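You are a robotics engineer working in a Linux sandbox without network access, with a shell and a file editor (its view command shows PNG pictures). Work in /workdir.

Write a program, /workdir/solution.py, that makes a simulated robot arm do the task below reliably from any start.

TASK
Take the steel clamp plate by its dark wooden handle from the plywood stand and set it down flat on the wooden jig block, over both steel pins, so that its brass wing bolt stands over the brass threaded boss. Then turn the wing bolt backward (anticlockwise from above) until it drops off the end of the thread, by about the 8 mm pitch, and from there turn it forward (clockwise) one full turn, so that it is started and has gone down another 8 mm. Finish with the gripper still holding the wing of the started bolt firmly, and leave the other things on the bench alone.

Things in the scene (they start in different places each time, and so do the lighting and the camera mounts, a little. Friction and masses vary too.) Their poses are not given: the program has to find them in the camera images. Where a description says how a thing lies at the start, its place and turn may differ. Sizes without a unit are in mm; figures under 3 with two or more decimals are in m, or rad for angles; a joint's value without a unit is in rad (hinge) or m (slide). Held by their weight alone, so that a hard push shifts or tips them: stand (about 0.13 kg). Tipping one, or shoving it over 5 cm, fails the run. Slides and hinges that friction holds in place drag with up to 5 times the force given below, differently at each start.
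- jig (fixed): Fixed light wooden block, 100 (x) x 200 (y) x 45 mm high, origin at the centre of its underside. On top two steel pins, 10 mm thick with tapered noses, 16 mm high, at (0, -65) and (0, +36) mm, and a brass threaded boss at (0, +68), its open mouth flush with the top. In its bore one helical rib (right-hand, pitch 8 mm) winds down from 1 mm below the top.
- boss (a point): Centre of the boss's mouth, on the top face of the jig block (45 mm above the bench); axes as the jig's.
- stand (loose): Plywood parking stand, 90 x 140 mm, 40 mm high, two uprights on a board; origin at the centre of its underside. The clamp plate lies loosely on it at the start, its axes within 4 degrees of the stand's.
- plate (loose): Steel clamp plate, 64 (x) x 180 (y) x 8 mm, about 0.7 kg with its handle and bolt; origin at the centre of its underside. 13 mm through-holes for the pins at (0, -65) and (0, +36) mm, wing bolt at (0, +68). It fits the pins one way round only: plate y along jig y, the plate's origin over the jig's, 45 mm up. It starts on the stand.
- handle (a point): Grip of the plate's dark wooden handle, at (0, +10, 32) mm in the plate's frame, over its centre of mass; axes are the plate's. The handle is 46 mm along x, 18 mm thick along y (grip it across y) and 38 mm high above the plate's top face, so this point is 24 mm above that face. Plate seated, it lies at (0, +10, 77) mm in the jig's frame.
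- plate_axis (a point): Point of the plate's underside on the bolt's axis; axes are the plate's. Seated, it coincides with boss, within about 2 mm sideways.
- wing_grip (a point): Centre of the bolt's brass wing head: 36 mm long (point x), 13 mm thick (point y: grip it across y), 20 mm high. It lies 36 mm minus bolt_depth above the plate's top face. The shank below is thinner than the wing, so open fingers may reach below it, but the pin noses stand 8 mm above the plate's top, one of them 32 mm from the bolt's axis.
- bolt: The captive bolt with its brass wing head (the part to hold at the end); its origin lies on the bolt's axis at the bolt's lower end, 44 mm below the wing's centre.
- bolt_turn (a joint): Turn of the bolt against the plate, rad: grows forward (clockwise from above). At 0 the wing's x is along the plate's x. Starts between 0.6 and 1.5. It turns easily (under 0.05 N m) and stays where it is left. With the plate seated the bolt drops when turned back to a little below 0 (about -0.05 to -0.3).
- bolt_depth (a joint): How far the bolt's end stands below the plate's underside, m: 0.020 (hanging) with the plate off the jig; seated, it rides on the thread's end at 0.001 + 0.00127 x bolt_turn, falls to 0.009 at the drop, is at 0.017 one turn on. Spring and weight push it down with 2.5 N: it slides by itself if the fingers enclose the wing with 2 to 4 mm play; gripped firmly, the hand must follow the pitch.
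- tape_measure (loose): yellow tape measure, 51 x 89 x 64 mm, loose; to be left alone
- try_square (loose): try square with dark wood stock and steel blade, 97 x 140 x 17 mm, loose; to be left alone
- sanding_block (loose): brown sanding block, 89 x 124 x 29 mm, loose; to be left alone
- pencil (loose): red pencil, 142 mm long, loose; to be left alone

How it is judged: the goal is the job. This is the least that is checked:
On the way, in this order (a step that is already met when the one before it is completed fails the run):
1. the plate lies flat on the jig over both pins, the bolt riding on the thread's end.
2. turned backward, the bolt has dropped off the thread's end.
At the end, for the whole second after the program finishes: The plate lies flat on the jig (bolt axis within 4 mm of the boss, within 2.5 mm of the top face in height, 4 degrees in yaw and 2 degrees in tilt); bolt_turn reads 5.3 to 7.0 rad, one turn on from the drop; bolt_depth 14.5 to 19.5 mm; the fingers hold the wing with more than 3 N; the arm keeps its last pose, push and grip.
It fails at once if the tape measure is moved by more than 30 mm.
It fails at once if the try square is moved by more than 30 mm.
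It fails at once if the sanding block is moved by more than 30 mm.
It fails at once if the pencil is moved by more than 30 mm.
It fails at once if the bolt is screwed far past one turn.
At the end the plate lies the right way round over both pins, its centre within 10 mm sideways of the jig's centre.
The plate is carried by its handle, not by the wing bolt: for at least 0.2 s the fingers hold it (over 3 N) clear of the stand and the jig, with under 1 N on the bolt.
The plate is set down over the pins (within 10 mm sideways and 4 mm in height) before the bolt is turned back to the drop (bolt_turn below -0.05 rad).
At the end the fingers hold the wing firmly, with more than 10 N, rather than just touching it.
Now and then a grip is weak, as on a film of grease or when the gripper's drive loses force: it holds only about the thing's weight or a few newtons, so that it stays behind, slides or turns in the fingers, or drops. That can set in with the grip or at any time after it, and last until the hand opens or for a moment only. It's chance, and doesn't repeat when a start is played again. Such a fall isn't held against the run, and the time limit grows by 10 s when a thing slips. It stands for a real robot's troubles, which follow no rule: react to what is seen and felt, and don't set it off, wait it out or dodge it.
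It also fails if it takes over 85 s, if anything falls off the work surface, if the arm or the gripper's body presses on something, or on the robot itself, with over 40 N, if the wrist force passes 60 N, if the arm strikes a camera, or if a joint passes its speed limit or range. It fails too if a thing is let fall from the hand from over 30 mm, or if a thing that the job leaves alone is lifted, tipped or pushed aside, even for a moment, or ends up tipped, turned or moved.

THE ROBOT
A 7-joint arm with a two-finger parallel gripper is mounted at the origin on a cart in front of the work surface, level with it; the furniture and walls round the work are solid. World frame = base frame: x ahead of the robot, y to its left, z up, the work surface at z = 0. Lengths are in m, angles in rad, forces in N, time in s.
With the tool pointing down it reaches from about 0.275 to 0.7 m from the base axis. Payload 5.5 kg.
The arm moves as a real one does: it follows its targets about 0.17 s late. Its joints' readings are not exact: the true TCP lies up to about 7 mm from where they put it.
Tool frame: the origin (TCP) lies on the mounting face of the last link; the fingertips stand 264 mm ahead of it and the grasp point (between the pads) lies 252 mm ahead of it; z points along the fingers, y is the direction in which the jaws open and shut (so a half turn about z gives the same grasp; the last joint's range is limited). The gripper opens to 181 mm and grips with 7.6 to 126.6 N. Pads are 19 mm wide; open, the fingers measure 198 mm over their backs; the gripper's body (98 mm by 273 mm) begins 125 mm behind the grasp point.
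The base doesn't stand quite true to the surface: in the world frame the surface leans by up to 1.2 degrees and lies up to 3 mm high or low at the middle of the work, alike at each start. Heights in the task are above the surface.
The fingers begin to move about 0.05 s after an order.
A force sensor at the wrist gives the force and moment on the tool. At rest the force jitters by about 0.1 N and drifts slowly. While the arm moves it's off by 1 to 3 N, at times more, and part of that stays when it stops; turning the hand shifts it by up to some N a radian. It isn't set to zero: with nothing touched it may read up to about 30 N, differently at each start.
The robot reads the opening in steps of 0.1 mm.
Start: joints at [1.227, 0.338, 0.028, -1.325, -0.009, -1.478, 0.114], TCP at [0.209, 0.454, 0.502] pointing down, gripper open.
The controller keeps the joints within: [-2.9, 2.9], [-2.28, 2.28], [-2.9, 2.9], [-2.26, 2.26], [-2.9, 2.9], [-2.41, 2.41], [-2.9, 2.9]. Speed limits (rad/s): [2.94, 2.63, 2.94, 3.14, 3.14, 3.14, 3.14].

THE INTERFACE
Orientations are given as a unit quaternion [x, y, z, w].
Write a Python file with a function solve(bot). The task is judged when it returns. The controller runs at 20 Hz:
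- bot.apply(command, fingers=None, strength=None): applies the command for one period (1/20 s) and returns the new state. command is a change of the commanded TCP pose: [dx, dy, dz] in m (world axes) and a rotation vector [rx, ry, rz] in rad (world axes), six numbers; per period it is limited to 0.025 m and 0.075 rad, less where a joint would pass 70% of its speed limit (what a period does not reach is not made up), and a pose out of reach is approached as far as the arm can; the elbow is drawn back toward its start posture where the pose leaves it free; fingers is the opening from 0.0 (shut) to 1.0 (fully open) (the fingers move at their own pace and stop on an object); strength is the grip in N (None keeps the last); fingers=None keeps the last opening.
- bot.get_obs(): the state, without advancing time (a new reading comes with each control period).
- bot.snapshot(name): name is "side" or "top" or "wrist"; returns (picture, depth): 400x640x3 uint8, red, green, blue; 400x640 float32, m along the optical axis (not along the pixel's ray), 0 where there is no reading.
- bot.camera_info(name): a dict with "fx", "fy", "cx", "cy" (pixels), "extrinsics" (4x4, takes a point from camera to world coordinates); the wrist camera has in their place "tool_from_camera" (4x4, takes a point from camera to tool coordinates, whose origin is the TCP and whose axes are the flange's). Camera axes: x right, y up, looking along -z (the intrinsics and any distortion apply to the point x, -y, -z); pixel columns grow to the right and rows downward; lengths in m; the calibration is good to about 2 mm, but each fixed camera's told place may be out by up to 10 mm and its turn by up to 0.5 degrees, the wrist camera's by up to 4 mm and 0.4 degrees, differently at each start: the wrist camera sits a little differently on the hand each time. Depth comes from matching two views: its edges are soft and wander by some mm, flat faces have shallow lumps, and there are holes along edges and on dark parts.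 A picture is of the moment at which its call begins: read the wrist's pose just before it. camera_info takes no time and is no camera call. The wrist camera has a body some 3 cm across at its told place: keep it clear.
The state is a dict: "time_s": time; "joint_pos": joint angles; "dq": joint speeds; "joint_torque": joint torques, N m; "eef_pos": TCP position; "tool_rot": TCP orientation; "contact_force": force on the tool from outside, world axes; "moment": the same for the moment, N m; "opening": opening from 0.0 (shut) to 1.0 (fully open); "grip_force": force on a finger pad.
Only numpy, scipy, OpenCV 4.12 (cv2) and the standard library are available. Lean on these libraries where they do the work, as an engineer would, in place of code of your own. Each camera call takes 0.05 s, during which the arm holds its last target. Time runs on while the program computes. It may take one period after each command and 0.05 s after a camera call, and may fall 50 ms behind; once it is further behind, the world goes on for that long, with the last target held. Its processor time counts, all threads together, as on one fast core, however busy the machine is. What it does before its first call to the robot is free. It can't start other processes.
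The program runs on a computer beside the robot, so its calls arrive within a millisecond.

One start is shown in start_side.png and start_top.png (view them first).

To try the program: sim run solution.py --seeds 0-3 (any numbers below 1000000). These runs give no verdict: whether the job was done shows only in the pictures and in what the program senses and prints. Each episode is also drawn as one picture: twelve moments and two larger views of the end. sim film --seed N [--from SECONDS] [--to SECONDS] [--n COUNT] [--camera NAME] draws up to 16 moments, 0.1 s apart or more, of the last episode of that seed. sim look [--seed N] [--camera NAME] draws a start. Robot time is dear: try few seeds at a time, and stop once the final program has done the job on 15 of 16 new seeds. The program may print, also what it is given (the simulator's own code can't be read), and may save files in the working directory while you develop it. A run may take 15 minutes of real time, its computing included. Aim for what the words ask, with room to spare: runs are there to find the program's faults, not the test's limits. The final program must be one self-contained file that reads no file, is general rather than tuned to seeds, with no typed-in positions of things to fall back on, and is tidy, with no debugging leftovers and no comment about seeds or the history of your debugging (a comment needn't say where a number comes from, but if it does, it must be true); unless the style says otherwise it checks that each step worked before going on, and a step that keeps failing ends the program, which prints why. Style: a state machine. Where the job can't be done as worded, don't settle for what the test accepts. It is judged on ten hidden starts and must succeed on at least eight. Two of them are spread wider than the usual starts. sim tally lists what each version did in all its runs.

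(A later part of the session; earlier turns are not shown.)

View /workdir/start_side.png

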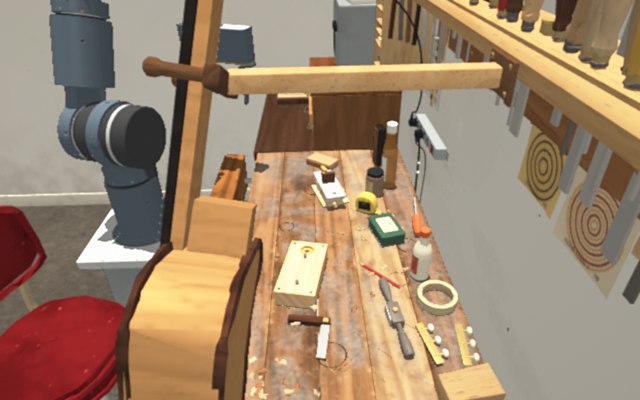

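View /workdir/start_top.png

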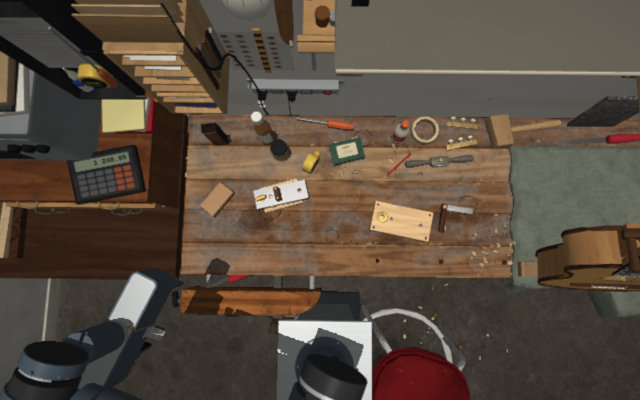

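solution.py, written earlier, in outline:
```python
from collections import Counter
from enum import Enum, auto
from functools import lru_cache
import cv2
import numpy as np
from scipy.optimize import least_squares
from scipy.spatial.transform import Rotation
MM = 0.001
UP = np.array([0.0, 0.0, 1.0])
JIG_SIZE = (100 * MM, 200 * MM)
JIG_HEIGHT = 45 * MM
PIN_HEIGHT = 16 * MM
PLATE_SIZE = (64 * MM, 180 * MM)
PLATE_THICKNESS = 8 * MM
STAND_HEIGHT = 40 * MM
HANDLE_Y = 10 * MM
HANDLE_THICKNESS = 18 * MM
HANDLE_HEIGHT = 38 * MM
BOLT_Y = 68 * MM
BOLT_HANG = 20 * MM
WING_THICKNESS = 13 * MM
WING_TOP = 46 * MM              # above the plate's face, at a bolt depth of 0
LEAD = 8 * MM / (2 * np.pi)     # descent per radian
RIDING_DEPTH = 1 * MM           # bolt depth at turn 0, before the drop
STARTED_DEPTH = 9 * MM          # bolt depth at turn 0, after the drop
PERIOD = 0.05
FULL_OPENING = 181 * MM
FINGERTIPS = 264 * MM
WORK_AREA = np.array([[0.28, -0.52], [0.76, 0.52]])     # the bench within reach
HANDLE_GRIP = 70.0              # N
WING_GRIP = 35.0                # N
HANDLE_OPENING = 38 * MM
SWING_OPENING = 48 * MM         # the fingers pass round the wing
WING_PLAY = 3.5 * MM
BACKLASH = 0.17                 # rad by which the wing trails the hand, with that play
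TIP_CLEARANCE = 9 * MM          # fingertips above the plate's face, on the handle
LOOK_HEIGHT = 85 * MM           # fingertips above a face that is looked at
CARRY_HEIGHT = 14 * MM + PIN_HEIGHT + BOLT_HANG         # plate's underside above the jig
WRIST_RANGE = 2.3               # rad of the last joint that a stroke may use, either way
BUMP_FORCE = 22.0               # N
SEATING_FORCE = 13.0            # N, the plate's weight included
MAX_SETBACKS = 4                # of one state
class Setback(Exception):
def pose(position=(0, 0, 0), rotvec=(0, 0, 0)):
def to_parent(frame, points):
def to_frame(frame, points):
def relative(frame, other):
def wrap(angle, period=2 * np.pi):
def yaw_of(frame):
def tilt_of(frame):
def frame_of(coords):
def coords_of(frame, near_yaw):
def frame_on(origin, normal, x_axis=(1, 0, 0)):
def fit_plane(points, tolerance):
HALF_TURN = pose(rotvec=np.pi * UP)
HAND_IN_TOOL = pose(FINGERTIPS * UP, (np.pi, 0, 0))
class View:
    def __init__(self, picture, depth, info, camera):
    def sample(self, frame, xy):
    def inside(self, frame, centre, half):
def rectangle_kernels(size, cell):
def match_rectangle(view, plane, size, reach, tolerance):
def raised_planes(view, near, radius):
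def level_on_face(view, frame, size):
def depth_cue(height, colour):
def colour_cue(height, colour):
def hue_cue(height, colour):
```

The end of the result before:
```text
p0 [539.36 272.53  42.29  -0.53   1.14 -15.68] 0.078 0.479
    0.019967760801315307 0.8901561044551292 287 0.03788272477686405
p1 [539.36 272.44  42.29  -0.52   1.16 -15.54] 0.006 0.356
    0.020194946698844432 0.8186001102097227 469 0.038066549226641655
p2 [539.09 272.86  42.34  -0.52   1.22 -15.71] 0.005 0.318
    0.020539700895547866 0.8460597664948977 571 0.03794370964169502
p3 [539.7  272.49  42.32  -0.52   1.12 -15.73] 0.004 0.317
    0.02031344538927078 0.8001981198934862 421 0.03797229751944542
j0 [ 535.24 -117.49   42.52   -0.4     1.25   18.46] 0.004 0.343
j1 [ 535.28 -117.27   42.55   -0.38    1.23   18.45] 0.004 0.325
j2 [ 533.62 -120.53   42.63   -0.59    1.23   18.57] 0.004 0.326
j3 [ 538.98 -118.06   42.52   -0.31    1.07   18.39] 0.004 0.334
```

```bash
cd /workdir; cat solution.py harness.txt > dev.py; sim run dev.py --seeds 1
```

```text
seed 1: ran (51.29 s, 1.49 s of it while the program computed)
  peaks (forces smoothed over 0.04 s; joint_speed as a share of its limit): {'wrist_N': 29.34, 'joint_speed': 0.46}
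  printed:
       [  0.0] survey dF [0 0 0] gap 181.0 g 0 q7 0.11 
       [  6.5] measure_jig dF [5. 3. 2.] gap 181.0 g 0 q7 1.00 jig [ 536.7 -121.    42.5   -0.5    1.1   18.4] mount [ 0.6 -3.1  0.  -0.1 -0.1  0. ]
       [  8.8] find_plate dF [1. 3. 2.] gap 90.5 g 0 q7 0.95 plate [539.3 269.2  42.4  -0.6   1.2 -15.8] rel [125.7 369.4   3.1  -0.1   0.1 -34.2]
       [ 11.6] grasp_handle dF [1. 2. 1.] gap 17.7 g 70 q7 0.88 inhand [-0.8 -9.8 -9.5  0.   0.1 -0. ]
       [ 13.2] lift dF [2. 2. 9.] gap 17.7 g 70 q7 0.88 inhand [-1.1 -9.7 -9.5  0.  -0.1  0. ]
       [ 15.8] carry dF [2. 4. 2.] gap 17.7 g 70 q7 -0.39 inhand [-0.9 -9.7 -9.5 -0.  -0.  -0.1]
       [ 19.0] seat dF [ 4.  6. 42.] gap 17.7 g 70 q7 -0.40 
       [ 20.1] let_go dF [ 5.  6. 35.] gap 38.0 g 0 q7 -0.40 
       [ 21.2] find_plate dF [3. 1. 3.] gap 90.5 g 0 q7 -0.46 plate [ 537.2 -121.2   50.4   -0.6    1.1   18.6] rel [ 0.2 -0.4  7.9 -0.1  0.1  0.2] turn 0.87 depth 2.7
       [ 24.9] enclose_wing dF [3. 2. 1.] gap 16.5 g 0 q7 0.52  turn 0.87 depth 2.3
     27.5 s  the bolt dropped at -0.21 rad, to 8.1 mm
       [ 27.5] turn_back dF [3. 4. 4.] gap 16.5 g 0 q7 -0.64  turn -0.21 depth 8.1
       [ 30.8] turn_forward dF [4. 7. 2.] gap 16.5 g 1 q7 2.05  turn 2.38 depth 12.2
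       [ 32.5] enclose_wing dF [1. 1. 2.] gap 16.5 g 0 q7 1.97  turn 2.36 depth 12.2
       [ 33.4] turn_forward dF [2. 1. 2.] gap 16.5 g 0 q7 2.29  turn 2.53 depth 12.4
       [ 37.8] enclose_wing dF [2. 6. 1.] gap 16.5 g 1 q7 -0.82  turn 2.49 depth 12.5
       [ 41.2] turn_forward dF [4. 5. 1.] gap 16.5 g 1 q7 2.01  turn 5.47 depth 16.2
       [ 42.8] enclose_wing dF [1. 1. 1.] gap 16.5 g 0 q7 1.93  turn 5.43 depth 16.4
       [ 43.8] turn_forward dF [2. 1. 2.] gap 16.5 g 0 q7 2.29  turn 5.67 depth 16.2
       [ 48.3] enclose_wing dF [3. 6. 1.] gap 16.5 g 0 q7 -0.82  turn 5.64 depth 16.3
       [ 49.2] turn_forward dF [1. 2. 2.] gap 16.5 g 1 q7 -0.49  turn 5.89 depth 16.6
     50.0 s  done: bolt at 6.07 rad and 16.5 mm, held with 35 N
       [ 50.0] hold_wing dF [1. 1. 3.] gap 12.8 g 35 q7 -0.50  turn 6.07 depth 16.5
        d/r002_181.pkl
seed 1 drawn, picture: /workdir/pics/film_3_1.png
1 run
```

View /workdir/pics/film_3_1.png

```bash
cd /workdir; cat > lg.py <<'E'
from solution import *
import pickle,sys
np.set_printoptions(suppress=True,linewidth=200,precision=1)
D=pickle.load(open(sys.argv[1],'rb')); a,b=float(sys.argv[2]),float(sys.argv[3]); k=int(sys.argv[4]) if len(sys.argv)>4 else 1
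for o in [o for o in D['L'] if a<=o['time_s']<=b][::k]:
    f=pose(o['eef_pos'],Rotation.from_quat(o['tool_rot']).as_rotvec())@HAND_IN_TOOL
    c=coords_of(f,o['target'][5])
    print(f"{o['time_s']:.2f} {o['st'][:7]}",c[:3]*1e3,f"{c[5]:.2f}",'err',(c-o['target'])*1e3,'F',o['contact_force'],np.array2string(o['moment'],precision=2),f"{o['opening']*181:.1f} {o['grip_force']:.1f} q {o['joint_pos'][2]:.2f} {o['joint_pos'][6]:.2f}")
E
python3 lg.py d/r002_181.pkl 16.5 20; python3 lg.py d/r002_181.pkl 25 31 3
python3 - <<'E'
from solution import *
import pickle
D=pickle.load(open('d/r002_181.pkl','rb'))
ims=[]
for s in D['S'][1:]:
    o=s['o'];f=pose(o['eef_pos'],Rotation.from_quat(o['tool_rot']).as_rotvec())@HAND_IN_TOOL
    V=View(s['im'],s['d'],s['info'],f@s['cam'])
    if s['st']=='turn_back': print(round(o['time_s'],2),round(yaw_of(s['plate'])-yaw_of(f),3),round(bolt_depth(V,s['plate']@pose((0,BOLT_Y,0)))*1e3,1))
    im=cv2.resize(s['im'][120:290,190:430,::-1],None,fx=1.6,fy=1.6); cv2.putText(im,f"{s['st']} {o['time_s']:.1f}",(5,15),0,.5,(255,0,0),2); ims.append(im)
ims=ims[:8]+ims[-12:]
cv2.imwrite('m.png',np.vstack([np.hstack(ims[i:i+4]) for i in range(0,20,4)]))
E
```

View /workdir/m.png

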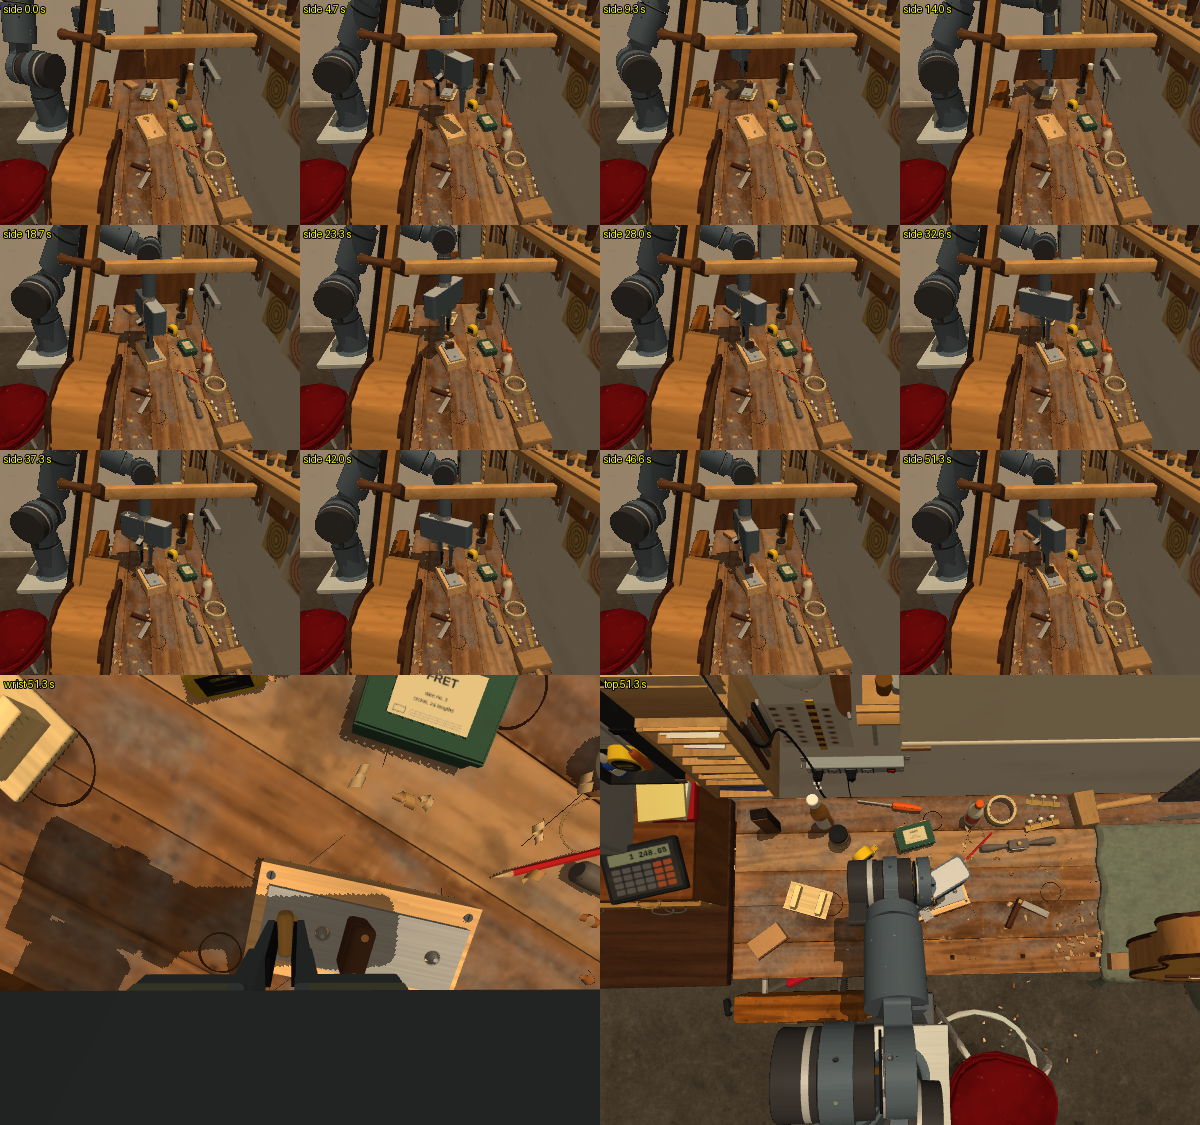

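```text
16.53 seat [ 538.9 -111.9  101.3] 0.32 err [ 3.4 -0.8 11.7 -1.6 -5.3 -0.2] F [ -0.5 -12.3 -12.8] [-0.03  0.05 -0.21] 17.7 70.0 q 0.06 -0.39
16.58 seat [ 537.6 -111.6   97.7] 0.32 err [ 2.2 -0.5 10.8 -1.1 -3.1 -0.2] F [ -0.8 -12.5 -13.1] [-0.04  0.13 -0.21] 17.7 70.0 q 0.06 -0.39
16.63 seat [ 536.8 -111.4   94.2] 0.32 err [ 1.4 -0.3  9.8 -0.7 -1.7 -0.2] F [ -0.6 -12.3 -13.1] [-0.04  0.13 -0.21] 17.7 70.0 q 0.06 -0.39
16.68 seat [ 536.3 -111.4   91.1] 0.32 err [ 1.  -0.2  8.5 -0.5 -1.  -0.2] F [ -0.4 -12.6 -12.7] [-0.05  0.09 -0.21] 17.7 70.0 q 0.06 -0.39
16.73 seat [ 536.  -111.3   88.2] 0.32 err [ 0.8 -0.1  6.7 -0.3 -0.7 -0.1] F [ -0.2 -12.2 -13.1] [-0.05  0.06 -0.21] 17.7 70.0 q 0.05 -0.39
16.78 seat [ 535.8 -111.3   85.8] 0.32 err [ 0.6 -0.1  4.8 -0.1 -0.4 -0.1] F [ -0.3 -12.6 -13.4] [-0.06  0.07 -0.22] 17.7 70.0 q 0.05 -0.39
16.83 seat [ 535.6 -111.2   84. ] 0.32 err [ 0.3 -0.   3.   0.  -0.1 -0.1] F [ -0.3 -12.3 -13.7] [-0.05  0.07 -0.21] 17.7 70.0 q 0.05 -0.39
16.88 seat [ 535.4 -111.2   82.7] 0.32 err [ 0.2 -0.   1.8  0.1  0.1 -0.1] F [ -0.3 -12.5 -13.3] [-0.06  0.08 -0.21] 17.7 70.0 q 0.05 -0.39
16.93 seat [ 535.4 -111.2   82. ] 0.32 err [ 0.2  0.   1.1  0.2 -0.1 -0.1] F [ -0.3 -12.5 -13.1] [-0.06  0.07 -0.2 ] 17.7 70.0 q 0.05 -0.39
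16.98 seat [ 535.5 -111.2   81.7] 0.32 err [ 0.3  0.   0.8  0.2 -0.5 -0. ] F [ -0.5 -12.6 -12.8] [-0.05  0.06 -0.2 ] 17.7 70.0 q 0.05 -0.39
17.03 seat [ 535.7 -111.2   81.7] 0.32 err [ 0.5  0.   1.4  0.2 -1.  -0. ] F [ -0.2 -12.7 -12.7] [-0.06  0.06 -0.21] 17.7 70.0 q 0.05 -0.40
17.08 seat [ 535.8 -111.2   81.7] 0.32 err [ 0.6  0.   1.9  0.1 -1.4 -0. ] F [ -0.4 -12.7 -12.7] [-0.06  0.05 -0.21] 17.7 70.0 q 0.05 -0.40
17.13 seat [ 536.  -111.2   81.6] 0.32 err [ 0.8  0.   2.5  0.1 -2.  -0. ] F [ -0.5 -12.4 -12.5] [-0.05  0.06 -0.21] 17.7 70.0 q 0.05 -0.40
17.18 seat [ 536.  -111.2   81.3] 0.32 err [ 0.8  0.   2.7  0.1 -2.2 -0. ] F [ -0.3 -12.3 -12.5] [-0.06  0.05 -0.2 ] 17.7 70.0 q 0.05 -0.40
17.23 seat [ 535.9 -111.2   80.7] 0.32 err [ 0.7  0.   2.8  0.1 -2.  -0.1] F [ -0.2 -12.5 -12.6] [-0.06  0.05 -0.2 ] 17.7 70.0 q 0.05 -0.40
17.28 seat [ 535.8 -111.2   80. ] 0.32 err [ 0.6  0.1  2.6  0.2 -1.7 -0.1] F [ -0.2 -12.7 -12.7] [-0.06  0.06 -0.21] 17.7 70.0 q 0.05 -0.40
17.33 seat [ 535.6 -111.2   79.2] 0.32 err [ 0.5  0.1  2.5  0.2 -1.3 -0.1] F [ -0.4 -12.7 -13.2] [-0.06  0.08 -0.21] 17.7 70.0 q 0.05 -0.40
17.38 seat [ 535.5 -111.2   78.5] 0.32 err [ 0.4  0.1  2.4  0.3 -1.  -0.1] F [ -0.3 -12.6 -13.3] [-0.05  0.07 -0.21] 17.7 70.0 q 0.05 -0.40
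17.43 seat [ 535.5 -111.2   77.8] 0.32 err [ 0.3  0.1  2.3  0.3 -0.9 -0.1] F [ -0.3 -12.6 -12.6] [-0.06  0.07 -0.21] 17.7 70.0 q 0.05 -0.40
17.48 seat [ 535.5 -111.2   77.2] 0.32 err [ 0.4  0.   2.3  0.2 -0.9 -0.1] F [ -0.2 -12.5 -10.5] [ 0.03  0.12 -0.2 ] 17.7 70.0 q 0.04 -0.40
17.53 seat [ 535.5 -111.2   76.7] 0.32 err [ 0.4  0.   2.4  0.2 -1.  -0.1] F [ -0.3 -12.5 -10.4] [ 0.05  0.18 -0.19] 17.7 70.0 q 0.04 -0.40
17.58 seat [ 535.5 -111.2   76.1] 0.32 err [ 0.4  0.1  2.4  0.2 -1.  -0.1] F [ -0.5 -12.5 -10.4] [ 0.05  0.19 -0.19] 17.7 70.0 q 0.04 -0.40
17.63 seat [ 535.5 -111.2   75.6] 0.32 err [ 0.4  0.1  2.4  0.2 -1.1 -0.1] F [ -0.7 -12.5 -10.3] [ 0.03  0.21 -0.19] 17.7 70.0 q 0.04 -0.40
17.68 seat [ 535.5 -111.2   75. ] 0.32 err [ 0.4  0.1  2.4  0.2 -1.1 -0.1] F [ -0.8 -12.6 -10.3] [ 0.03  0.19 -0.18] 17.7 70.0 q 0.04 -0.40
17.73 seat [ 535.5 -111.2   74.4] 0.32 err [ 0.4  0.1  2.4  0.2 -1.1 -0.1] F [ -0.4 -12.3 -10.3] [ 0.02  0.19 -0.2 ] 17.7 70.0 q 0.04 -0.40
17.78 seat [ 535.4 -111.2   73.7] 0.32 err [ 0.4  0.1  2.4  0.2 -1.1 -0.1] F [ -0.5 -12.3 -10.2] [ 0.03  0.19 -0.19] 17.7 70.0 q 0.04 -0.40
17.83 seat [ 535.4 -111.2   73.1] 0.32 err [ 0.4  0.1  2.4  0.3 -1.  -0.1] F [ -0.5 -12.3 -10.1] [ 0.01  0.16 -0.19] 17.7 70.0 q 0.04 -0.40
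17.88 seat [ 535.4 -111.2   72.5] 0.32 err [ 0.4  0.1  2.4  0.3 -1.  -0.1] F [ -0.2 -12.4  -9.9] [ 0.01  0.17 -0.18] 17.7 70.0 q 0.04 -0.40
17.93 seat [ 535.4 -111.2   71.9] 0.32 err [ 0.4  0.1  2.4  0.3 -1.  -0.1] F [ -0.5 -12.3 -10.1] [ 0.01  0.17 -0.19] 17.7 70.0 q 0.04 -0.40
17.98 seat [ 535.4 -111.2   71.3] 0.32 err [ 0.4  0.1  2.4  0.3 -1.  -0.1] F [ -0.7 -12.6 -10.3] [ 0.    0.16 -0.18] 17.7 70.0 q 0.04 -0.40
18.03 seat [ 535.4 -111.2   70.7] 0.32 err [ 0.4  0.1  2.3  0.3 -1.  -0.1] F [ -0.6 -12.5 -10.2] [ 0.    0.17 -0.2 ] 17.7 70.0 q 0.04 -0.40
18.08 seat [ 535.4 -111.2   70.1] 0.32 err [ 0.4  0.1  2.3  0.3 -1.  -0.1] F [ -0.4 -12.7 -10.2] [ 0.01  0.17 -0.2 ] 17.7 70.0 q 0.04 -0.40
18.13 seat [ 535.4 -111.2   69.5] 0.32 err [ 0.4  0.1  2.3  0.3 -1.  -0.1] F [ -0.5 -12.6 -10. ] [ 0.    0.17 -0.19] 17.7 70.0 q 0.04 -0.40
18.18 seat [ 535.3 -111.2   68.9] 0.32 err [ 0.4  0.1  2.3  0.3 -1.  -0.1] F [ -0.4 -12.8  -9.9] [ 0.01  0.17 -0.2 ] 17.7 70.0 q 0.04 -0.40
18.23 seat [ 535.3 -111.2   68.3] 0.32 err [ 0.4  0.1  2.3  0.3 -1.  -0.1] F [ -0.6 -13.   -9.9] [-0.    0.16 -0.21] 17.7 70.0 q 0.04 -0.40
18.28 seat [ 535.3 -111.2   67.7] 0.32 err [ 0.4  0.1  2.3  0.3 -1.  -0.1] F [ -0.3 -12.8  -9.9] [ 0.01  0.17 -0.2 ] 17.7 70.0 q 0.04 -0.40
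18.33 seat [ 535.3 -111.2   67.1] 0.32 err [ 0.4  0.1  2.3  0.3 -1.  -0.1] F [ -0.2 -12.9 -10. ] [ 0.01  0.16 -0.2 ] 17.7 70.0 q 0.04 -0.40
18.38 seat [ 535.3 -111.2   66.5] 0.32 err [ 0.4  0.1  2.3  0.3 -1.  -0.1] F [ -0.5 -12.8  -9.8] [ 0.01  0.16 -0.19] 17.7 70.0 q 0.04 -0.40
18.43 seat [ 535.3 -111.2   65.9] 0.32 err [ 0.4  0.1  2.3  0.3 -1.  -0.1] F [ -0.6 -12.9 -10. ] [ 0.02  0.17 -0.19] 17.7 70.0 q 0.04 -0.40
18.48 seat [ 535.3 -111.3   65.3] 0.32 err [ 0.4  0.1  2.3  0.3 -1.  -0.1] F [ -0.7 -12.8  -9.8] [ 0.02  0.16 -0.19] 17.7 70.0 q 0.04 -0.40
18.53 seat [ 535.3 -111.3   64.7] 0.32 err [ 0.4  0.1  2.3  0.3 -1.  -0.1] F [ -0.7 -12.8  -9.6] [ 0.03  0.17 -0.2 ] 17.7 70.0 q 0.04 -0.40
18.58 seat [ 535.3 -111.3   64.1] 0.32 err [ 0.4  0.1  2.3  0.3 -1.  -0.1] F [ -0.6 -12.7 -10.1] [ 0.03  0.18 -0.19] 17.7 70.0 q 0.03 -0.40
18.63 seat [ 535.2 -111.3   63.5] 0.32 err [ 0.4  0.1  2.3  0.3 -1.  -0.1] F [ -0.4 -12.7 -10. ] [ 0.03  0.18 -0.2 ] 17.7 70.0 q 0.03 -0.40
18.68 seat [ 535.2 -111.3   62.9] 0.32 err [ 0.4  0.1  2.3  0.3 -1.  -0.1] F [ -0.3 -12.9  -9.8] [ 0.04  0.18 -0.2 ] 17.7 70.0 q 0.03 -0.40
18.73 seat [ 535.2 -111.3   62.3] 0.32 err [ 0.4  0.1  2.3  0.3 -1.  -0.1] F [ -0.4 -13.1  -9.9] [ 0.05  0.17 -0.2 ] 17.7 70.0 q 0.03 -0.40
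18.78 seat [ 535.2 -111.3   61.7] 0.32 err [ 0.4  0.1  2.3  0.3 -1.  -0.1] F [ -0.7 -12.5  -9.8] [ 0.05  0.17 -0.2 ] 17.7 70.0 q 0.03 -0.40
18.83 seat [ 535.2 -111.3   61.1] 0.32 err [ 0.4  0.1  2.3  0.3 -1.  -0.1] F [ -0.6 -12.6  -9.8] [ 0.05  0.18 -0.19] 17.7 70.0 q 0.03 -0.40
18.88 seat [ 535.2 -111.3   60.5] 0.32 err [ 0.4  0.1  2.3  0.3 -1.  -0.1] F [ -0.4 -12.9  -9.7] [ 0.06  0.18 -0.2 ] 17.7 70.0 q 0.03 -0.40
18.93 seat [ 535.2 -111.3   60. ] 0.32 err [ 0.4  0.1  2.4  0.3 -1.  -0.1] F [-3.8 -9.6 11.9] [ 0.66  1.24 -0.23] 17.7 70.0 q 0.03 -0.40
18.98 seat [ 535.2 -111.3   59.9] 0.32 err [ 0.4  0.1 -0.   0.1 -1.1  0. ] F [-4.3 -7.1 28.5] [ 1.4   1.37 -0.24] 17.7 70.0 q 0.03 -0.40
19.03 let_go [ 535.3 -111.4   59.9] 0.32 err [ 0.5 -0.  -0.  -0.2 -1.3  0.1] F [-3.1 -8.2 22.7] [ 1.19  1.04 -0.26] 17.7 70.0 q 0.03 -0.40
19.08 let_go [ 535.4 -111.5   59.9] 0.32 err [ 0.6 -0.1 -0.1 -0.3 -1.6  0.3] F [  1.1 -12.8  -4.1] [-0.03 -0.06 -0.2 ] 22.4 0.0 q 0.03 -0.40
19.13 let_go [ 535.4 -111.5   59.8] 0.32 err [ 0.5 -0.1 -0.1 -0.4 -1.5  0.3] F [  0.3 -12.8  -4.7] [-0.05  0.03 -0.21] 30.9 0.0 q 0.03 -0.40
19.18 let_go [ 535.3 -111.6   59.8] 0.32 err [ 0.4 -0.1 -0.1 -0.4 -1.5  0.3] F [ -0.  -13.4  -4.9] [-0.11  0.04 -0.21] 35.5 0.0 q 0.03 -0.40
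19.23 let_go [ 535.3 -111.3   59.8] 0.32 err [ 0.3  0.2 -0.2  0.3 -1.5 -0.1] F [  0.1 -12.7  -5.3] [-0.03  0.06 -0.21] 37.2 0.0 q 0.03 -0.40
19.28 let_go [ 535.3 -111.3   59.8] 0.32 err [ 0.3  0.3 -0.2  0.4 -1.5 -0.2] F [  0.  -12.7  -5.3] [-0.06  0.06 -0.21] 37.7 0.0 q 0.03 -0.40
19.33 let_go [ 535.2 -111.4   59.8] 0.32 err [ 0.2  0.2 -0.2  0.3 -1.5 -0.2] F [ -0.1 -12.8  -5.3] [-0.04  0.06 -0.2 ] 37.9 0.0 q 0.03 -0.40
19.38 let_go [ 535.2 -111.5   59.8] 0.32 err [ 0.1  0.2 -0.1  0.3 -1.5 -0.2] F [  0.  -12.8  -5.4] [-0.05  0.06 -0.21] 38.0 0.0 q 0.03 -0.40
19.43 let_go [ 535.2 -111.6   59.8] 0.32 err [ 0.1  0.2 -0.3  0.3 -1.5 -0.2] F [ -0.  -12.7  -5.3] [-0.06  0.08 -0.22] 38.0 0.0 q 0.03 -0.40
19.48 let_go [ 535.1 -111.6   59.8] 0.32 err [ 0.   0.1 -1.2  0.3 -1.5 -0.2] F [ -0.  -13.   -5.5] [-0.05  0.08 -0.21] 38.0 0.0 q 0.03 -0.40
19.53 let_go [ 535.1 -111.7   59.8] 0.32 err [-0.   0.  -3.3  0.3 -1.5 -0.3] F [  0.1 -12.9  -5.4] [-0.05  0.06 -0.2 ] 38.0 0.0 q 0.03 -0.40
19.58 let_go [ 534.5 -111.7   59.9] 0.32 err [-0.7  0.  -6.8  0.4 -0.2 -0.3] F [  0.4 -13.   -5.5] [-0.07  0.01 -0.21] 38.0 0.0 q 0.03 -0.40
19.63 let_go [ 532.7 -111.5   59.9] 0.32 err [ -2.6   0.1 -11.5   0.8   3.8  -0.3] F [ -0.7 -12.6  -5.9] [-0.04  0.11 -0.2 ] 38.0 0.0 q 0.03 -0.40
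19.68 let_go [ 531.1 -111.4   60.6] 0.32 err [ -4.3   0.2 -16.2   1.2   8.   -0.4] F [ -1.3 -12.8  -6.3] [-0.03  0.11 -0.21] 38.0 0.0 q 0.03 -0.40
19.73 let_go [ 530.6 -111.4   62.8] 0.32 err [ -4.9   0.1 -19.7   1.3  10.4  -0.5] F [ -0.7 -12.7  -6.9] [-0.05  0.1  -0.21] 38.0 0.0 q 0.03 -0.40
19.78 let_go [ 531.1 -111.6   66.8] 0.32 err [ -4.4  -0.1 -21.3   1.1  10.4  -0.8] F [  0.4 -13.5  -6.2] [-0.05  0.06 -0.21] 38.0 0.0 q 0.03 -0.40
19.83 let_go [ 532.1 -111.8   72.4] 0.32 err [ -3.5  -0.3 -21.1   0.6   8.6  -1. ] F [  0.5 -12.7  -6.2] [-0.05  0.06 -0.21] 38.0 0.0 q 0.03 -0.40
19.88 let_go [ 533.2 -112.1   78.9] 0.32 err [ -2.5  -0.6 -19.3   0.    5.9  -1.3] F [  0.1 -12.6  -5.6] [-0.05  0.05 -0.2 ] 38.0 0.0 q 0.03 -0.40
19.93 let_go [ 534.2 -112.3   85.7] 0.32 err [ -1.6  -0.9 -16.1  -0.6   2.9  -1.6] F [ -0.3 -12.8  -5.6] [-0.06  0.05 -0.21] 38.0 0.0 q 0.03 -0.40
19.98 let_go [ 535.  -112.5   92. ] 0.32 err [ -0.8  -1.2 -11.9  -1.2   0.3  -1.9] F [ -1.  -12.5  -4.8] [-0.05  0.06 -0.2 ] 38.0 0.0 q 0.03 -0.40
25.02 turn_ba [515.5 -56.8  76.3] -0.55 err [ -0.5  -0.2  -1.   -0.7   2.4 -24.8] F [ -2.  -11.2  -5.4] [ 0.02  0.04 -0.15] 16.5 0.0 q -0.06 0.52
25.17 turn_ba [516.  -57.1  77. ] -0.52 err [  -0.    -0.5    0.8   -1.2    0.4 -100.9] F [ -1.9 -11.2  -4.8] [ 0.02  0.05 -0.16] 16.5 0.0 q -0.05 0.50
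25.32 turn_ba [516.1 -56.9  76.2] -0.42 err [   0.1   -0.3    1.5   -0.9   -0.1 -138. ] F [ -1.7 -11.4  -4.8] [ 0.06  0.01 -0.17] 16.5 0.1 q -0.03 0.41
25.47 turn_ba [516.1 -56.9  75. ] -0.29 err [   0.1   -0.3    1.7   -0.7   -0.2 -145.8] F [ -2.5 -12.7  -2.4] [-0.22  0.25 -0.2 ] 16.5 1.5 q -0.00 0.30
25.62 turn_ba [516.1 -57.   73.7] -0.16 err [   0.2   -0.4    1.8   -0.7   -0.4 -147.5] F [ -2.  -13.4  -2.1] [-0.42  0.28 -0.24] 16.5 1.9 q 0.02 0.18
25.77 turn_ba [516.1 -57.2  72.4] -0.03 err [   0.2   -0.5    1.8   -0.6   -0.5 -147.9] F [ -1.9 -13.5  -2.6] [-0.5   0.2  -0.22] 16.5 1.7 q 0.05 0.05
25.92 turn_ba [516.2 -57.1  71. ] 0.11 err [   0.3   -0.5    1.8   -0.5   -0.6 -146.2] F [ -0.6 -14.1  -2.3] [-0.53  0.13 -0.22] 16.5 1.6 q 0.07 -0.07
26.07 turn_ba [516.2 -57.1  69.7] 0.23 err [   0.3   -0.4    1.4   -0.3   -0.8 -101. ] F [  0.4 -14.9  -1.4] [-0.68  0.08 -0.24] 16.5 2.0 q 0.10 -0.19
26.22 turn_ba [516.3 -56.8  68.9] 0.31 err [  0.4  -0.2   0.7   0.2  -1.  -60.8] F [  0.3 -14.4  -2.7] [-0.66  0.02 -0.23] 16.5 1.5 q 0.11 -0.26
26.52 turn_ba [516.2 -56.8  68.6] 0.41 err [  0.3  -0.2   0.3  -0.   -0.8 -57. ] F [  0.7 -14.7  -3.1] [-0.63 -0.04 -0.23] 16.5 1.5 q 0.12 -0.35
26.82 turn_ba [516.2 -56.6  68.6] 0.50 err [  0.3   0.    0.4   0.4  -0.9 -55.9] F [  0.5 -14.8  -2.9] [-0.6  -0.05 -0.22] 16.5 1.5 q 0.13 -0.44
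27.12 turn_ba [516.2 -56.5  68.7] 0.59 err [  0.3   0.1   0.4   0.5  -0.9 -55.5] F [  0.9 -14.8  -2.4] [-0.62 -0.07 -0.22] 16.5 1.4 q 0.14 -0.52
27.42 turn_ba [515.9 -56.   68.5] 0.68 err [  0.    0.6   0.2   1.1  -0.3 -55.2] F [  0.7 -12.1  -5.5] [-0.01  0.12 -0.19] 16.5 0.4 q 0.15 -0.61
27.67 turn_fo [516.  -56.1  68.6] 0.75 err [ 0.1  0.5  0.4  1.1 -0.4 -4.5] F [  1.  -12.7  -5.8] [-0.11  0.08 -0.21] 16.5 0.7 q 0.16 -0.68
27.82 turn_fo [515.8 -56.3  68.7] 0.75 err [-0.   0.3  0.6  0.2 -0.4 95. ] F [  1.4 -11.5  -5.2] [ 0.12 -0.02 -0.19] 16.5 0.2 q 0.15 -0.67
27.97 turn_fo [513.1 -57.9  69.3] 0.66 err [ -2.8  -1.3   1.4  -2.2   0.9 163.1] F [  0.3 -12.4  -5.4] [-0.08  0.1  -0.19] 16.5 0.0 q 0.13 -0.59
28.12 turn_fo [513.5 -58.3  69.5] 0.51 err [ -2.3  -1.7   1.7  -2.6  -0.4 179.4] F [  0.9 -12.3  -5.1] [-0.06  0.06 -0.2 ] 16.5 0.0 q 0.09 -0.46
28.27 turn_fo [513.7 -58.1  68.9] 0.35 err [ -2.2  -1.5   1.4  -2.4  -0.5 182.7] F [ -0.4 -12.7  -5. ] [ 0.02  0.11 -0.19] 16.5 0.7 q 0.05 -0.32
28.42 turn_fo [514.1 -58.   68.7] 0.19 err [ -1.7  -1.4   1.3  -2.3  -1.5 183.2] F [ -1.1 -12.1  -4.6] [ 0.17  0.2  -0.2 ] 16.5 0.8 q 0.01 -0.18
28.57 turn_fo [514.6 -57.9  68.5] 0.02 err [ -1.3  -1.3   1.2  -2.1  -2.5 183.2] F [ -2.4 -11.1  -4.7] [ 0.41  0.43 -0.18] 16.5 0.9 q -0.02 -0.03
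28.72 turn_fo [515.1 -57.9  68.2] -0.14 err [ -0.8  -1.3   1.1  -2.   -3.6 183.1] F [ -2.8 -10.7  -5.2] [ 0.35  0.41 -0.18] 16.5 0.7 q -0.06 0.12
28.87 turn_fo [515.5 -58.   67.9] -0.30 err [ -0.4  -1.3   1.1  -2.   -4.4 182.9] F [-2.4 -9.9 -4.5] [ 0.52  0.25 -0.16] 16.5 0.8 q -0.09 0.27
29.02 turn_fo [515.4 -58.   67.8] -0.47 err [ -0.4  -1.3   1.1  -2.   -4.3 182.8] F [-2.1 -9.7 -5.8] [ 0.5   0.19 -0.14] 16.5 0.7 q -0.12 0.42
29.17 turn_fo [515.4 -58.   67.5] -0.63 err [ -0.5  -1.3   1.   -1.9  -4.1 182.6] F [-2.9 -8.7 -5. ] [ 0.56  0.17 -0.12] 16.5 0.7 q -0.15 0.56
29.32 turn_fo [515.3 -58.1  67.3] -0.79 err [ -0.5  -1.4   1.   -2.   -4.  182.4] F [-3.  -9.2 -5.8] [ 0.52  0.08 -0.1 ] 16.5 0.6 q -0.17 0.71
29.47 turn_fo [515.3 -58.1  67.1] -0.96 err [ -0.5  -1.5   1.   -2.   -3.9 182.3] F [-2.2 -7.8 -5.2] [ 0.53 -0.05 -0.07] 16.5 0.7 q -0.20 0.86
29.62 turn_fo [515.3 -58.2  66.9] -1.12 err [ -0.6  -1.6   0.9  -2.   -3.7 182.1] F [-1.9 -8.2 -5.6] [ 0.47 -0.08 -0.06] 16.5 0.6 q -0.23 1.01
29.77 turn_fo [515.2 -58.2  66.7] -1.28 err [ -0.6  -1.6   0.9  -2.   -3.5 181.9] F [-2.5 -7.3 -5.1] [ 0.49 -0.18 -0.02] 16.5 0.6 q -0.25 1.16
29.92 turn_fo [515.2 -58.3  66.6] -1.45 err [ -0.6  -1.7   0.9  -2.   -3.4 181.8] F [-1.8 -8.  -5.1] [ 0.43 -0.22 -0.01] 16.5 0.5 q -0.27 1.32
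30.07 turn_fo [515.1 -58.4  66.3] -1.61 err [ -0.7  -1.7   0.9  -1.9  -3.2 181.6] F [-1.  -6.5 -4.9] [ 0.41 -0.32  0.02] 16.5 0.6 q -0.29 1.47
30.22 turn_fo [515.1 -58.4  66.2] -1.77 err [ -0.7  -1.8   0.9  -1.9  -3.  181.4] F [-0.8 -6.4 -5.5] [ 0.33 -0.32  0.06] 16.5 0.6 q -0.31 1.62
30.37 turn_fo [514.9 -58.5  65.9] -1.94 err [ -0.9  -1.8   0.8  -1.8  -2.6 179.2] F [ 0.1 -6.4 -5.1] [ 0.31 -0.33  0.08] 16.5 0.6 q -0.33 1.77
30.52 turn_fo [514.8 -58.7  65.7] -2.09 err [ -1.   -2.    0.7  -2.   -2.3 123.9] F [-0.5 -6.4 -5. ] [ 0.37 -0.3   0.09] 16.5 0.8 q -0.35 1.92
30.67 turn_fo [514.6 -59.1  65.5] -2.19 err [-1.2 -2.5  0.5 -2.8 -1.7 38. ] F [-0.5 -5.5 -4.9] [ 0.34 -0.22  0.08] 16.5 0.8 q -0.36 2.01
30.82 turn_fo [514.8 -58.3  64.8] -2.22 err [-1.  -1.6 -0.1 -2.2 -0.6  5.5] F [-1.2 -8.1 -4. ] [-0.12 -0.    0.1 ] 16.5 0.6 q -0.35 2.05
26.22 0.011 1.5
26.32 -0.021 1.6
26.42 -0.052 1.5
26.52 -0.083 1.6
26.62 -0.114 1.6
26.72 -0.144 1.5
26.82 -0.174 1.2
26.92 -0.204 1.3
27.02 -0.234 1.3
27.12 -0.264 1.2
27.22 -0.295 1.3
27.32 -0.325 1.5
27.42 -0.355 1.7
27.52 -0.385 8.1
```

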